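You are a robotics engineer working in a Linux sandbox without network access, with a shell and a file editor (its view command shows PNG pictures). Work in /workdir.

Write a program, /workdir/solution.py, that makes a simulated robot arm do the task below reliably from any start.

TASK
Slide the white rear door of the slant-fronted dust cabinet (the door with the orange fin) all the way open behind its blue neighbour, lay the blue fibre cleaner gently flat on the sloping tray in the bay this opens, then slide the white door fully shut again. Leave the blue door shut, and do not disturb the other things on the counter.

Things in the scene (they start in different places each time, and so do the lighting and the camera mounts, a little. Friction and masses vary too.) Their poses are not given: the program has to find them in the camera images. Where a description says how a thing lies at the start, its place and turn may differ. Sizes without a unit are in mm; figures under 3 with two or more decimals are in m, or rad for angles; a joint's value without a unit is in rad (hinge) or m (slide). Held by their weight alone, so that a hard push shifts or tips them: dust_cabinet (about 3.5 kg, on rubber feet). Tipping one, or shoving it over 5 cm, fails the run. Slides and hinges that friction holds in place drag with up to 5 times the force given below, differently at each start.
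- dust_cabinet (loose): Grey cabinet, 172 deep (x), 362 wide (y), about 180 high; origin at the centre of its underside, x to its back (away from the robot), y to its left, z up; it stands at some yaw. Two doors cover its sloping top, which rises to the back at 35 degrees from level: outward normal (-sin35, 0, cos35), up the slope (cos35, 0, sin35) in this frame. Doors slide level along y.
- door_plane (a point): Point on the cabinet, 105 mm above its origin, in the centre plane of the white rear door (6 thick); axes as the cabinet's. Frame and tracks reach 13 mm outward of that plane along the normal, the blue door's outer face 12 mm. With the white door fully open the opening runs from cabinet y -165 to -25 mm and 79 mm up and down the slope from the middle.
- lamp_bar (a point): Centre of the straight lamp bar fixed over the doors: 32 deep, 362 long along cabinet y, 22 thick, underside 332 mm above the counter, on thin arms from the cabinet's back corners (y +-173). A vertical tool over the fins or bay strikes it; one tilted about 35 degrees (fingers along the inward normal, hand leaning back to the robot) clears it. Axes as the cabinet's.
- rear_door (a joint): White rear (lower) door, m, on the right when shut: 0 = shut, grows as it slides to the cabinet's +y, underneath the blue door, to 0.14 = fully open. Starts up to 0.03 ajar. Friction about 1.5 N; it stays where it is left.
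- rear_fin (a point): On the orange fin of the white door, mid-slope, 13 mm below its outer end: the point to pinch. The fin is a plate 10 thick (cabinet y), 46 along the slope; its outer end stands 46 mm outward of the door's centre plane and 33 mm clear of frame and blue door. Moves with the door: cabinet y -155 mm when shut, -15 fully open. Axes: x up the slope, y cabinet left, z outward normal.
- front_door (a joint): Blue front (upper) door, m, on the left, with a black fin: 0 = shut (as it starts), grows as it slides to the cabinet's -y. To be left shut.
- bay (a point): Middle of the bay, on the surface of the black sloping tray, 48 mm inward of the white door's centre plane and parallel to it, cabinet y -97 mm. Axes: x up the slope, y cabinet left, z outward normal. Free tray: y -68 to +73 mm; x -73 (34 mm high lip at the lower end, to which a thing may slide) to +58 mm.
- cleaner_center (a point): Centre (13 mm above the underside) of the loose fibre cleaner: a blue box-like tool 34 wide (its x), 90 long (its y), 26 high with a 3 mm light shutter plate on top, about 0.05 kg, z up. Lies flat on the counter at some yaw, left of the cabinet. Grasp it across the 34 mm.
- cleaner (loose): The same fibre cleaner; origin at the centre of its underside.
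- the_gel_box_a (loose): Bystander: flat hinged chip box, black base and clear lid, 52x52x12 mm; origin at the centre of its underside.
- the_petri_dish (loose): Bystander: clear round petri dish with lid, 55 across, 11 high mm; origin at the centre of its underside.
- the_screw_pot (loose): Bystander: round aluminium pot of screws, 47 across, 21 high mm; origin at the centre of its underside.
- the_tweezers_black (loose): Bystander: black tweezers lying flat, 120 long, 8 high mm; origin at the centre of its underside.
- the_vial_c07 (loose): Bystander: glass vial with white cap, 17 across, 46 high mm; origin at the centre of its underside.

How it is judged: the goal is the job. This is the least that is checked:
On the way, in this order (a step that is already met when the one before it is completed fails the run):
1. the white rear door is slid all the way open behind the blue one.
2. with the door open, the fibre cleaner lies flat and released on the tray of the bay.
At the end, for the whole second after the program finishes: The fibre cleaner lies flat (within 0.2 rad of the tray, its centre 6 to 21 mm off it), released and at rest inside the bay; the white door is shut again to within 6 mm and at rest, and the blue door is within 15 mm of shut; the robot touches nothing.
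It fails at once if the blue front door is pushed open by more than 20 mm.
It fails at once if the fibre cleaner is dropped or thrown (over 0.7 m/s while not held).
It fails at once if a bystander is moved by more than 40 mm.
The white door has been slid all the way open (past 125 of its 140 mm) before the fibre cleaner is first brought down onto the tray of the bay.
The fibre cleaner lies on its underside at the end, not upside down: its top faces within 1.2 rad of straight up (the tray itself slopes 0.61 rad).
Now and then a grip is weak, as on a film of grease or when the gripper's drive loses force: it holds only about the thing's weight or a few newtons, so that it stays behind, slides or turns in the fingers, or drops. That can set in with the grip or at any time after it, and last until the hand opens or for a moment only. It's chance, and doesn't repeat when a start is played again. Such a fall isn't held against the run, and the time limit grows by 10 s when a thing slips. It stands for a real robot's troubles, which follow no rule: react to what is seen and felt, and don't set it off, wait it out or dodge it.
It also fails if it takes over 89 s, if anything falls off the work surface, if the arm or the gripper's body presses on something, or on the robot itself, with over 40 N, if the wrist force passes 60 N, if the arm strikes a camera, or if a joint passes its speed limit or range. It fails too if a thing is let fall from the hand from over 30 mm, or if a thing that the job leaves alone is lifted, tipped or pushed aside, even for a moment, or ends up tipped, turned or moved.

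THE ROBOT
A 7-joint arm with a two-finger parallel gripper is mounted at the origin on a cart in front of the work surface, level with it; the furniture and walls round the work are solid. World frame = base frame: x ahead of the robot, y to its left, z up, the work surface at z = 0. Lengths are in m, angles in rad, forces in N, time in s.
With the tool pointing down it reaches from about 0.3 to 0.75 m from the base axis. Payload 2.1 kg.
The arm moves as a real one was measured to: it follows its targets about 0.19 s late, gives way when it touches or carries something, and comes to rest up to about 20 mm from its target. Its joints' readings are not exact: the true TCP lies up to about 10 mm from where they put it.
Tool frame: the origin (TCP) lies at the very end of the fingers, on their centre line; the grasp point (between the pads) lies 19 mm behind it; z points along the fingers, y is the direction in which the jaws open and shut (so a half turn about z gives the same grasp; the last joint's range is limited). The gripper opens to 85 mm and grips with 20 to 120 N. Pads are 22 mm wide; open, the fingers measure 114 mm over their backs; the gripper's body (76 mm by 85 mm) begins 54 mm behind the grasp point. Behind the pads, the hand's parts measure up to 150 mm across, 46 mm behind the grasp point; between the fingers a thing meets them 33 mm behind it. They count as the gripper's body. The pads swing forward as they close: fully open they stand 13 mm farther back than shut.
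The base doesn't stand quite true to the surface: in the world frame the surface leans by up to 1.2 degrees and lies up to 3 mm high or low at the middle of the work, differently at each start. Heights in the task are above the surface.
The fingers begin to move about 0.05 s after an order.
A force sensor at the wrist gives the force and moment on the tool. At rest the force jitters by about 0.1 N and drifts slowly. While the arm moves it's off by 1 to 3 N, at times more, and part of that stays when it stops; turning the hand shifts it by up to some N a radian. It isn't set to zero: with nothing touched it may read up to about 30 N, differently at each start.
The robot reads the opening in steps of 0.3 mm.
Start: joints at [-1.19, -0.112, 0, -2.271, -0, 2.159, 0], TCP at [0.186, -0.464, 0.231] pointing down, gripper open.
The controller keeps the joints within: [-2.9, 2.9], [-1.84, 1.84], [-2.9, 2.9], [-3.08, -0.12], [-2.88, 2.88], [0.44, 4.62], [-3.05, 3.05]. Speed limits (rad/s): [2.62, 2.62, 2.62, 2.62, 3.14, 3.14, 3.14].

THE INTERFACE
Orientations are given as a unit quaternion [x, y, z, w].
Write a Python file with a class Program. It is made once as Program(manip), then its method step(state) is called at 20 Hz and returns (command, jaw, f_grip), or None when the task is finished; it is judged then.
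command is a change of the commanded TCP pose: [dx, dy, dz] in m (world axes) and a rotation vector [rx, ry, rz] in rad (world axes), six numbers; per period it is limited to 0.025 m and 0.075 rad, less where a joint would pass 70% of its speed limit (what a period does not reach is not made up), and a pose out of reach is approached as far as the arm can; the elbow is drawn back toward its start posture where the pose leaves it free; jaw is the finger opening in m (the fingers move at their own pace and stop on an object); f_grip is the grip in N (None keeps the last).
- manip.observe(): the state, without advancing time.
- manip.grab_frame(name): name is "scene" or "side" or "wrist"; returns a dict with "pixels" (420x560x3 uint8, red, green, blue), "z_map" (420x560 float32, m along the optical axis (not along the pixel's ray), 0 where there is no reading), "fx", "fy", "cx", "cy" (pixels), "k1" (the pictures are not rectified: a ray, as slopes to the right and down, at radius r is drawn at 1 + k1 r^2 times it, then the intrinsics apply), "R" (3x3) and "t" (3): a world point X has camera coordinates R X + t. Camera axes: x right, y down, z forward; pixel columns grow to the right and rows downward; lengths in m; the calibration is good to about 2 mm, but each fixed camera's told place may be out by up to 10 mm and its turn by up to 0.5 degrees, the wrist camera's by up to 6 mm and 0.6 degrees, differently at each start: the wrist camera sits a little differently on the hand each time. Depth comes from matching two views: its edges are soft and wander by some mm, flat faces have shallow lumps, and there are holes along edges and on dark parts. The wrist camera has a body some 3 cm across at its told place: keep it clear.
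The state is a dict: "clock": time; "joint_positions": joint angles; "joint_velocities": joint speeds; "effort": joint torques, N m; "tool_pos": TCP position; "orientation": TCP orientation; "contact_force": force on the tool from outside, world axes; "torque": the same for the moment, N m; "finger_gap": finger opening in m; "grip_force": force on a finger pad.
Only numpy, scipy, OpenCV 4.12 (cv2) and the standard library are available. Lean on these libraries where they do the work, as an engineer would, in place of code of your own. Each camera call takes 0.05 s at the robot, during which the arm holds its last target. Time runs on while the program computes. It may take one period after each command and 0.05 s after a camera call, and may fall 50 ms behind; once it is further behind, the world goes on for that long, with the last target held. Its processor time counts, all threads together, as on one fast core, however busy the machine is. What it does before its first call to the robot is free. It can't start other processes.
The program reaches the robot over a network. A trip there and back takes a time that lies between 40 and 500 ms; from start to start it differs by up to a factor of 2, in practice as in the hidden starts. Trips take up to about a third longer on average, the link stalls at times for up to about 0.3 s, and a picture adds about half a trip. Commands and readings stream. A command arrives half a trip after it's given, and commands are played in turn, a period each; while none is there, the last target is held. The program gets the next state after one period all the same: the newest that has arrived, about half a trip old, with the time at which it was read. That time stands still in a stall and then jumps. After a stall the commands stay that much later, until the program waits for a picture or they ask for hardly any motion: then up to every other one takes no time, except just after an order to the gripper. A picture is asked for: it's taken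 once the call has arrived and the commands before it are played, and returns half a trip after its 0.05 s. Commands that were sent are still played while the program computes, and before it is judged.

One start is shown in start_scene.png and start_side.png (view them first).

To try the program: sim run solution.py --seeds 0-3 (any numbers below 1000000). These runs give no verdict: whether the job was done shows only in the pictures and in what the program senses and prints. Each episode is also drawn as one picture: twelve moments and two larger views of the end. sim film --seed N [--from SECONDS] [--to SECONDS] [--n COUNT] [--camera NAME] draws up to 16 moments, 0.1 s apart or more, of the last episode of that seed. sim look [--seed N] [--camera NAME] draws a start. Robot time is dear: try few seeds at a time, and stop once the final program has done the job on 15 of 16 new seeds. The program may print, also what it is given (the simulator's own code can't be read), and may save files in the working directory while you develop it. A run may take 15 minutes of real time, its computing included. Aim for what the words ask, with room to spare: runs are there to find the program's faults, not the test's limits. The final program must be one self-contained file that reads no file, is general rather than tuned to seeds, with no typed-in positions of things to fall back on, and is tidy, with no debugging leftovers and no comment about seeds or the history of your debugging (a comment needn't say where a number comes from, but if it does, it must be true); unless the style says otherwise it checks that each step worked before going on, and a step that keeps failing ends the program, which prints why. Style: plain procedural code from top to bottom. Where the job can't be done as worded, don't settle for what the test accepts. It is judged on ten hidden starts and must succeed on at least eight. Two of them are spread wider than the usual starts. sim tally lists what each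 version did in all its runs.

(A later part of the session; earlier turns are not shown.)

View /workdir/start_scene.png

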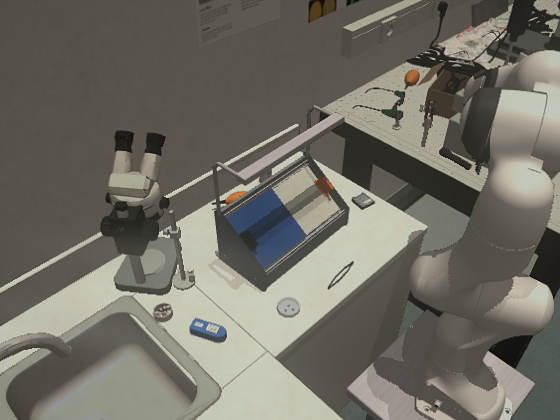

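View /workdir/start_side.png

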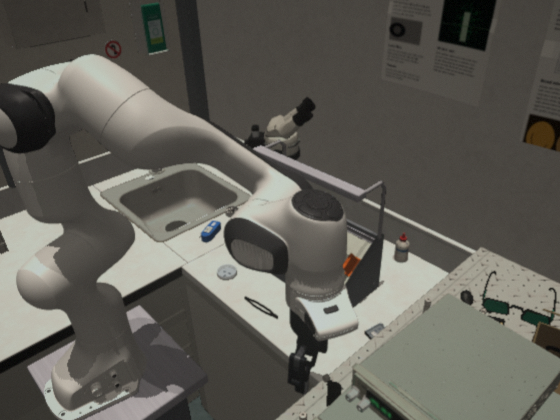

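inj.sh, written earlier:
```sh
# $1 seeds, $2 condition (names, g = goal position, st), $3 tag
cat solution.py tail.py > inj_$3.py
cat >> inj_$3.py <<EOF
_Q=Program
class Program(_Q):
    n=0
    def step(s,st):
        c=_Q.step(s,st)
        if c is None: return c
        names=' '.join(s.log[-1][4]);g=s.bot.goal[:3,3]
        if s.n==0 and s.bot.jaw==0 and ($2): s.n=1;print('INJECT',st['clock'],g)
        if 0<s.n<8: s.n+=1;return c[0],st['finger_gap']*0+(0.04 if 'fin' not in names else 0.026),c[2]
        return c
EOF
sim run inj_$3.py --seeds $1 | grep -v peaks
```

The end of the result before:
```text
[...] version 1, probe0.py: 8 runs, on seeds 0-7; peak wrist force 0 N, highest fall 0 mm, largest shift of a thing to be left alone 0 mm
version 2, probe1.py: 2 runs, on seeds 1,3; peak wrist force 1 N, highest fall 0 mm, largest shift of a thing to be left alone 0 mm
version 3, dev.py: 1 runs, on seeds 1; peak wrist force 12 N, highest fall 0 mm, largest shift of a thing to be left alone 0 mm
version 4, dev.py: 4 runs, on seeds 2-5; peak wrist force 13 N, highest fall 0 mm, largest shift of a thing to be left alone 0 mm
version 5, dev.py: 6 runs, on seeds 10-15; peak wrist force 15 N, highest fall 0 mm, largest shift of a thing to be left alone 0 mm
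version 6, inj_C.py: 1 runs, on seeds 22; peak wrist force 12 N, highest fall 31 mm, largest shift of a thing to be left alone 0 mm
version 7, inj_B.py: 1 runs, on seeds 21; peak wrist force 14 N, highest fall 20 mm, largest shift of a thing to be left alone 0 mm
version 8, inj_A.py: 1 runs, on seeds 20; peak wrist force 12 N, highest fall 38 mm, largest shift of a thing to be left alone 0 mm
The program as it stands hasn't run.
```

```bash
cd /workdir && grep -n "INJECT" inj_*.py
```

```text
inj_A.py:882:        if s.n==0 and s.bot.jaw==0 and ('swing' in names and g[1]<0.06): s.n=1;print('INJECT',st['clock'],g)
inj_B.py:882:        if s.n==0 and s.bot.jaw==0 and ('swing' in names and g[1]<0 and g[2]>0.11): s.n=1;print('INJECT',st['clock'],g)
inj_C.py:882:        if s.n==0 and s.bot.jaw==0 and ('set_down' in names): s.n=1;print('INJECT',st['clock'],g)
```

```bash
cd /workdir && sh inj.sh 21 "'swing' in names and g[1]<0 and g[2]>0.11" B
```

```text
seed 21: ran (63.89 s, 0.75 s of it while the program computed)
  printed:
      4.9 s  white door at 4.3 mm
     14.9 s  white door at 141.1 mm
     26.1 s  cleaner lifted; it sits 1.2 mm and 0.00 rad off in the hand
    INJECT 30.0083 [ 0.46634933 -0.19357882  0.11134566]
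     33.4 s  the cleaner does not lie in the bay
     42.1 s  cleaner lifted; it sits 1.4 mm and -0.00 rad off in the hand
     48.9 s  cleaner touched down -0.1 mm above its place
     51.8 s  cleaner lies in the bay at [-27.9 -95.4 -35.3] mm
     62.4 s  white door at 0.3 mm
     62.4 s  done
    log 3042
seed 21 drawn, picture: /workdir/pics/film_25_21.png
1 run
```

```bash
cd /workdir && python3 show.py 3042
```

View /workdir/a.png

```text
  0.0-  3.4 job:834              e [ 26.9  15.7 -20.8] 7.0 tr [-1.1 -0.5  1.2] Fmax 3.1 v 0.38 gap 84.9 0 [-0.6 -0.1  0.3 -2.8 -0.   3.4  0. ] dq 0.28
  3.5-  4.5 inspect_cabinet:559  e [ 6.6  2.9 -3.4] 5.0 tr [ 8.1 -4.5  3.8] Fmax 1.9 v 0.50 gap 84.9 0 [-0.8  0.1  0.1 -2.7 -0.9  3.7  0.4] dq 0.16
  4.6-  6.0 pull_fin:598         e [ 4.  -2.5 -4.1] 0.9 tr [ 9.2 -0.1  2.2] Fmax 2.6 v 0.26 gap 37.9 0 [-1.   0.3  0.2 -2.3 -1.4  3.7  0.7] dq 0.08
  6.1-  7.1 pull_fin:599         e [ 3.3 -1.9 -4.8] 1.0 tr [ 7.6 -1.7  0.7] Fmax 1.4 v 0.09 gap 37.9 0 [-1.   0.4  0.2 -2.3 -1.4  3.7  0.6] dq 0.12
  7.1-  7.7 pull_fin:601         e [-2.2  0.4  0.8] 0.4 tr [ 7.6 -1.7  0.7] Fmax 3.9 v 0.07 gap 9.3 31 [-1.   0.5  0.3 -2.3 -1.3  3.6  0.6] dq 0.12
  7.7- 11.7 drag_to_stop:580     e [-11.  34.   5.] 0.9 tr [ 7.6 -1.7  0.7] Fmax 9.2 v 0.15 gap 9.3 31 [-0.8  0.3  0.4 -2.7 -0.5  3.7  0. ] dq 0.09
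 11.7- 12.0 drag_to_stop:588     e [-0.1 -0.  -0.1] 1.4 tr [ 7.6 -1.7  0.7] Fmax 11.6 v 0.03 gap 9.3 34 [-0.7  0.3  0.3 -2.7 -0.5  3.7  0. ] dq 0.08
 12.0- 12.6 pull_fin:603         e [-1.2  0.8  0.7] 0.2 tr [ 7.6 -1.7  0.7] Fmax 11.1 v 0.14 gap 37.9 0 [-0.8  0.3  0.3 -2.7 -0.5  3.7  0. ] dq 0.02
 12.6- 13.5 back_off:333         e [-10.7   2.   17.5] 1.2 tr [-1.4  2.2  3.1] Fmax 1.6 v 0.17 gap 37.9 0 [-0.8  0.2  0.3 -2.7 -0.7  3.7  0.2] dq 0.11
 13.6- 14.5 inspect_cabinet:559  e [  5.1 -12.7   1.1] 0.2 tr [1.6 3.7 4.8] Fmax 2.4 v 0.28 gap 37.9 0 [-0.9  0.1  0.3 -2.7 -1.1  3.7  0.4] dq 0.06
 14.5- 18.5 fetch_from_counter:767 e [ 3.  54.5 -4. ] 6.6 tr [-9.3 -2.9  1.8] Fmax 3.2 v 0.39 gap 37.9 0 [ 0.  -0.2  0.2 -2.9 -0.1  3.   0. ] dq 0.08
 18.6- 20.9 pick_from_counter:740 e [-3.1  1.   6.8] 3.7 tr [-3.5  5.6 -6. ] Fmax 4.0 v 0.53 gap 84.9 0 [ 0.3  0.4  0.2 -2.  -0.4  2.3  2. ] dq 0.11
 21.0- 22.4 take:686             e [ 1.6  3.4 -4.2] 1.3 tr [-5.3  8.4 -1.9] Fmax 2.0 v 0.06 gap 54.1 0 [ 0.4  0.4  0.1 -2.  -0.4  2.4  2.1] dq 0.09
 22.4- 24.0 take:687             e [ 2.3  0.5 -1. ] 0.3 tr [-2.5  8.2 -2.7] Fmax 1.5 v 0.04 gap 54.1 0 [ 0.5  0.5 -0.  -2.  -0.3  2.5  2.1] dq 0.09
 24.1- 24.6 take:689             e [ 1.1 -0.3 -2.3] 0.5 tr [-2.5  8.2 -2.7] Fmax 2.4 v 0.02 gap 33.1 45 [ 0.5  0.5 -0.  -2.  -0.3  2.5  2.1] dq 0.09
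 24.6- 25.7 back_off:333         e [-3.  -1.7 16.2] 1.3 tr [-11.8   2.3  -3.6] Fmax 2.4 v 0.08 gap 33.1 45 [ 0.5  0.4 -0.1 -2.  -0.3  2.4  2.1] dq 0.08
 25.8- 30.6 fetch_from_counter:769 e [31.   4.4 17.4] 12.0 tr [ 0.9  2.9 -6.1] Fmax 3.1 v 0.40 gap 39.9 0 [-0.1  0.1 -0.3 -2.8 -0.   3.5  0. ] dq 0.30
 30.6- 31.9 lay_in_bay:788       e [ 5.3  6.1 -0.9] 1.8 tr [ 4.4 -1.8 -1.3] Fmax 2.5 v 0.48 gap 0.0 0 [-0.6  0.3 -0.  -2.5 -1.   3.7  0.4] dq 0.20
 32.0- 33.0 inspect_cabinet:559  e [-11.1   5.2   3.5] 0.7 tr [ 1.2 -1.7 -1.9] Fmax 3.0 v 0.16 gap 47.0 0 [-0.8  0.2  0.1 -2.6 -1.1  3.7  0.5] dq 0.11
 33.1- 35.8 fetch_from_counter:767 e [-24.8  -8.3 -13.8] 10.6 tr [-7.6  1.5  9. ] Fmax 3.0 v 0.38 gap 47.0 0 [-0.6 -0.   0.1 -2.8 -0.   3.2  0. ] dq 0.29
 35.9- 37.0 pick_from_counter:740 e [ 5.2 -0.1 -7.4] 4.1 tr [ 1.8 -1.8  0.1] Fmax 2.3 v 0.50 gap 84.9 0 [-0.6 -0.   0.2 -2.7 -0.3  2.8  0.8] dq 0.07
 37.0- 38.4 take:686             e [ 5.   0.7 -0.8] 1.1 tr [ 4.8  1.9 -1.9] Fmax 1.5 v 0.16 gap 54.1 0 [-0.6  0.1  0.1 -2.6 -0.5  2.8  1. ] dq 0.07
 38.5- 39.9 take:687             e [ 0.6 -0.7 -2.9] 0.2 tr [ 7.   0.4 -1.6] Fmax 1.6 v 0.06 gap 54.1 0 [-0.4  0.2 -0.1 -2.6 -0.6  3.   1.1] dq 0.09
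 39.9- 40.4 take:689             e [-2.3  1.2 -2.3] 0.4 tr [ 7.   0.4 -1.6] Fmax 1.2 v 0.03 gap 32.8 46 [-0.4  0.3 -0.1 -2.5 -0.6  3.   1.1] dq 0.12
 40.4- 41.7 back_off:333         e [-4.7 -0.7 14.4] 1.0 tr [-7.2  5.9 -2.5] Fmax 2.2 v 0.11 gap 32.8 46 [-0.3  0.1 -0.1 -2.6 -0.4  2.8  1. ] dq 0.10
 41.7- 43.9 fetch_from_counter:769 e [38.   0.6 11.6] 11.3 tr [-4.1  5.1  3.3] Fmax 1.7 v 0.38 gap 32.8 46 [-0.3  0.  -0.1 -2.8 -0.   3.5  0. ] dq 0.31
 44.0- 45.2 lay_in_bay:788       e [ 6.5  4.5 -1.4] 1.4 tr [ 6.6 -3.4 -0.5] Fmax 2.7 v 0.49 gap 32.8 46 [-0.8  0.3  0.1 -2.5 -1.   3.7  0.4] dq 0.12
 45.2- 47.6 set_down:721         e [ 1.  -1.5  2.7] 0.5 tr [ 6.3 -0.5  3.1] Fmax 2.3 v 0.09 gap 32.8 46 [-0.9  0.5  0.3 -2.4 -0.7  3.7  0. ] dq 0.09
 47.7- 48.8 lower_until_felt:340 e [ 2.1 -0.2 -5.6] 0.8 tr [ 6.3 -0.5  3.1] Fmax 2.7 v 0.04 gap 32.8 46 [-0.9  0.6  0.4 -2.4 -0.7  3.7 -0.1] dq 0.09
 48.9- 49.3 set_down:731         e [-2.9 -0.3 -2.5] 1.2 tr [ 6.3 -0.5  3.1] Fmax 8.6 v 0.03 gap 47.0 0 [-1.   0.6  0.4 -2.4 -0.6  3.7 -0.1] dq 0.07
 49.4- 50.6 back_off:333         e [-13.9  -0.6  15.2] 1.8 tr [-7.   4.2  0.6] Fmax 1.7 v 0.17 gap 47.0 0 [-1.3  0.4  0.6 -2.6 -0.8  3.7  0. ] dq 0.14
 50.7- 51.4 inspect_cabinet:559  e [-7.7  5.6 13.7] 1.0 tr [-8.  3.  1.] Fmax 1.7 v 0.23 gap 47.0 0 [-1.4  0.3  0.7 -2.6 -1.1  3.6  0.3] dq 0.18
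 51.4- 52.7 pull_fin:598         e [ 2.9 11.4 -0.8] 1.7 tr [-4.7  3.9  2.8] Fmax 2.7 v 0.32 gap 37.9 0 [-1.2  0.2  0.7 -2.7 -0.8  3.6  0.3] dq 0.15
 52.8- 54.9 pull_fin:599         e [ 2.2  2.  -3.4] 0.5 tr [5.2 3.4 2.9] Fmax 2.0 v 0.20 gap 37.9 0 [-0.9  0.3  0.5 -2.7 -0.5  3.7 -0. ] dq 0.05
 55.0- 55.5 pull_fin:601         e [ 0.2  1.  -0.5] 0.3 tr [5.2 3.4 2.9] Fmax 3.9 v 0.02 gap 9.3 30 [-0.8  0.3  0.4 -2.7 -0.5  3.7 -0. ] dq 0.05
 55.6- 59.5 drag_to_stop:580     e [ -1.5 -30.8   1. ] 1.7 tr [5.2 3.4 2.9] Fmax 10.5 v 0.14 gap 9.3 39 [-1.6  0.6  0.9 -2.4 -1.1  3.4  0.1] dq 0.30
 59.5- 59.8 drag_to_stop:588     e [-1.9  2.   0.1] 2.0 tr [5.2 3.4 2.9] Fmax 11.3 v 0.10 gap 9.3 39 [-1.6  0.7  0.9 -2.4 -1.1  3.4  0. ] dq 0.30
 59.8- 60.4 pull_fin:603         e [-6.8 -0.7 -0.2] 1.1 tr [5.2 3.4 2.9] Fmax 11.3 v 0.18 gap 37.9 0 [-1.6  0.6  0.9 -2.4 -0.9  3.4 -0.1] dq 0.20
 60.4- 61.1 back_off:333         e [-15.2  -5.2  15.4] 2.4 tr [-8.7  5.5  2.3] Fmax 1.8 v 0.26 gap 37.9 0 [-1.7  0.6  1.  -2.5 -0.8  3.4 -0.1] dq 0.21
 61.2- 62.1 inspect_cabinet:559  e [-5.8 11.5 -2.8] 2.2 tr [-9.   5.3 -1.4] Fmax 2.4 v 0.26 gap 37.9 0 [-2.   0.4  1.3 -2.7 -0.7  3.4 -0.1] dq 0.14
 62.1- 62.1                      e [-4.2  5.6 -2.7] 2.2 tr [-9.   5.3 -1.4] Fmax 1.2 v 0.17 gap 37.9 0 [-2.   0.4  1.3 -2.7 -0.7  3.4 -0.1] dq 0.14
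```

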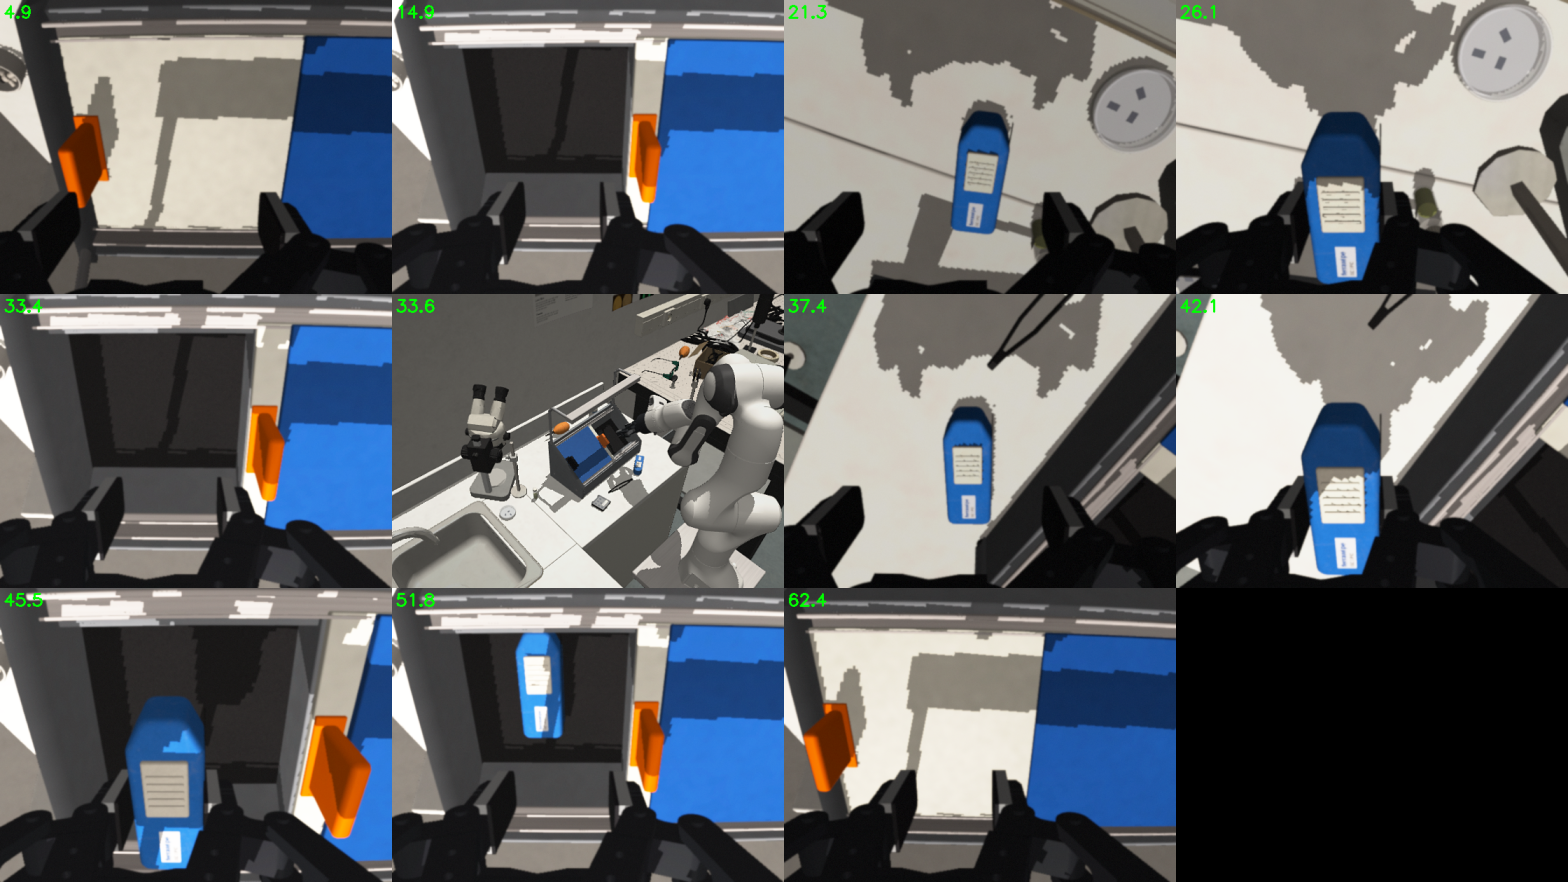

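```bash
cd /workdir && cat > elb.py <<'E'
import pickle,glob,os,numpy as np,solution as S
np.set_printoptions(precision=2,suppress=True,linewidth=200)
for f in sorted(glob.glob('data/r_*.pkl'),key=os.path.getmtime):
    log,fr=pickle.load(open(f,'rb'))
    q=np.array([l[0]['joint_positions'] for l in log]);el=np.array([S.link_frames(x)[3][:3,3] for x in q])
    cams={n:-f_['R'].T@f_['t'] for n,f_,_ in fr if n!='wrist'}
    print(f,q.min(0),q.max(0),'elbow',el.min(0),el.max(0),cams)
E
python3 elb.py; python3 - <<'E'
import glob;print(glob.glob('/workdir/data/*')[:50])
E
```

View /workdir/pics/film_25_21.png

```text
data/r_0627.pkl [-1.74 -0.16 -1.07 -2.75 -1.24  2.07 -2.59] [ 1.03  0.65  1.36 -1.86  2.66  3.66  2.15] elbow [ 0.02 -0.22  0.54] [0.2  0.15 0.66] {'scene': array([-0.14,  0.69,  1.09])}
data/r_2164.pkl [-1.53 -0.31 -0.32 -2.87 -1.1   2.08 -0.15] [ 0.6   0.61  0.75 -2.23  0.    3.85  1.27] elbow [-0.   -0.2   0.55] [0.18 0.11 0.66] {'scene': array([-0.19,  0.68,  1.07])}
data/r_5476.pkl [-1.19 -0.37 -0.21 -2.78 -0.59  2.08 -0.09] [ 0.53  0.56  0.37 -2.24  0.12  3.77  1.51] elbow [-0.01 -0.13  0.56] [0.22 0.07 0.66] {'scene': array([-0.15,  0.7 ,  1.11])}
data/r_0183.pkl [-1.19 -0.44 -0.28 -2.9  -0.79  2.08 -1.07] [ 0.39  0.57  0.43 -2.24  0.27  3.86  0.29] elbow [-0.03 -0.15  0.56] [0.2  0.06 0.66] {'scene': array([-0.18,  0.66,  1.09])}
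data/r_0965.pkl [-1.19 -0.33 -0.28 -2.82 -0.77  2.08 -0.22] [ 0.45  0.56  0.45 -2.23  0.11  3.84  0.29] elbow [-0.   -0.14  0.56] [0.21 0.08 0.66] {'scene': array([-0.16,  0.68,  1.09])}
data/r_1273.pkl [-1.19 -0.41 -0.27 -2.82 -0.7   2.07 -0.63] [ 0.45  0.56  0.46 -2.24  0.18  3.77  0.28] elbow [-0.02 -0.13  0.56] [0.22 0.09 0.66] {'scene': array([-0.16,  0.68,  1.09])}
data/r_2022.pkl [-1.19 -0.52 -0.19 -2.95 -0.58  2.07 -0.07] [ 0.75  0.52  0.32 -2.02  0.17  3.91  2.32] elbow [-0.06 -0.11  0.57] [0.21 0.14 0.66] {'scene': array([-0.17,  0.7 ,  1.07])}
data/r_3559.pkl [-1.19 -0.53 -0.32 -2.98 -0.66  2.07 -0.88] [ 0.47  0.52  0.34 -2.24  0.24  3.91  0.21] elbow [-0.06 -0.12  0.57] [0.2  0.09 0.66] {'scene': array([-0.19,  0.7 ,  1.08])}
data/r_1593.pkl [-1.19 -0.31 -0.3  -2.74 -0.79  2.08 -1.32] [ 0.4   0.59  0.56 -2.23  0.32  3.72  0.31] elbow [ 0.   -0.16  0.55] [0.21 0.06 0.66] {'scene': array([-0.17,  0.69,  1.09])}
data/r_0950.pkl [-1.19 -0.47 -0.25 -2.92 -0.71  2.08 -0.06] [ 0.59  0.57  0.4  -2.24  0.03  3.87  0.84] elbow [-0.04 -0.14  0.55] [0.21 0.1  0.66] {'scene': array([-0.2 ,  0.67,  1.08])}
data/r_2950.pkl [-1.67 -0.24 -0.28 -2.73 -1.32  2.07 -0.34] [ 0.65  0.69  1.15 -2.23  0.02  3.68  1.09] elbow [ 0.01 -0.23  0.53] [0.19 0.11 0.66] {'scene': array([-0.18,  0.7 ,  1.06])}
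data/r_1912.pkl [-1.82 -0.34 -0.28 -2.87 -1.28  2.08 -0.2 ] [ 0.58  0.66  1.23 -2.04  0.1   3.75  1.91] elbow [-0.01 -0.24  0.55] [0.2  0.12 0.66] {'scene': array([-0.19,  0.7 ,  1.08])}
data/r_5064.pkl [-1.29 -0.42 -0.31 -2.92 -1.01  2.08 -0.77] [ 0.56  0.58  0.58 -2.24  0.48  3.88  0.35] elbow [-0.03 -0.17  0.55] [0.19 0.09 0.66] {'scene': array([-0.2 ,  0.69,  1.06])}
data/r_3042.pkl [-1.96 -0.3  -0.36 -2.9  -1.45  2.08 -0.16] [ 0.55  0.66  1.33 -2.04  0.    3.76  2.08] elbow [ 0.   -0.24  0.55] [0.2  0.11 0.66] {'scene': array([-0.16,  0.69,  1.12])}
['/workdir/data/r_0627.pkl', '/workdir/data/r_1593.pkl', '/workdir/data/start_1.pkl', '/workdir/data/r_3042.pkl', '/workdir/data/r_0183.pkl', '/workdir/data/r_1912.pkl', '/workdir/data/start_3.pkl', '/workdir/data/r_0965.pkl', '/workdir/data/start_0.pkl', '/workdir/data/p1_8.pkl', '/workdir/data/start_5.pkl', '/workdir/data/p1_9.pkl', '/workdir/data/r_3559.pkl', '/workdir/data/start_6.pkl', '/workdir/data/mc.pkl', '/workdir/data/start_2.pkl', '/workdir/data/r_2164.pkl', '/workdir/data/start_7.pkl', '/workdir/data/r_5064.pkl', '/workdir/data/r_1273.pkl', '/workdir/data/r_0950.pkl', '/workdir/data/r_5476.pkl', '/workdir/data/r_2022.pkl', '/workdir/data/r_2950.pkl', '/workdir/data/start_4.pkl']
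```

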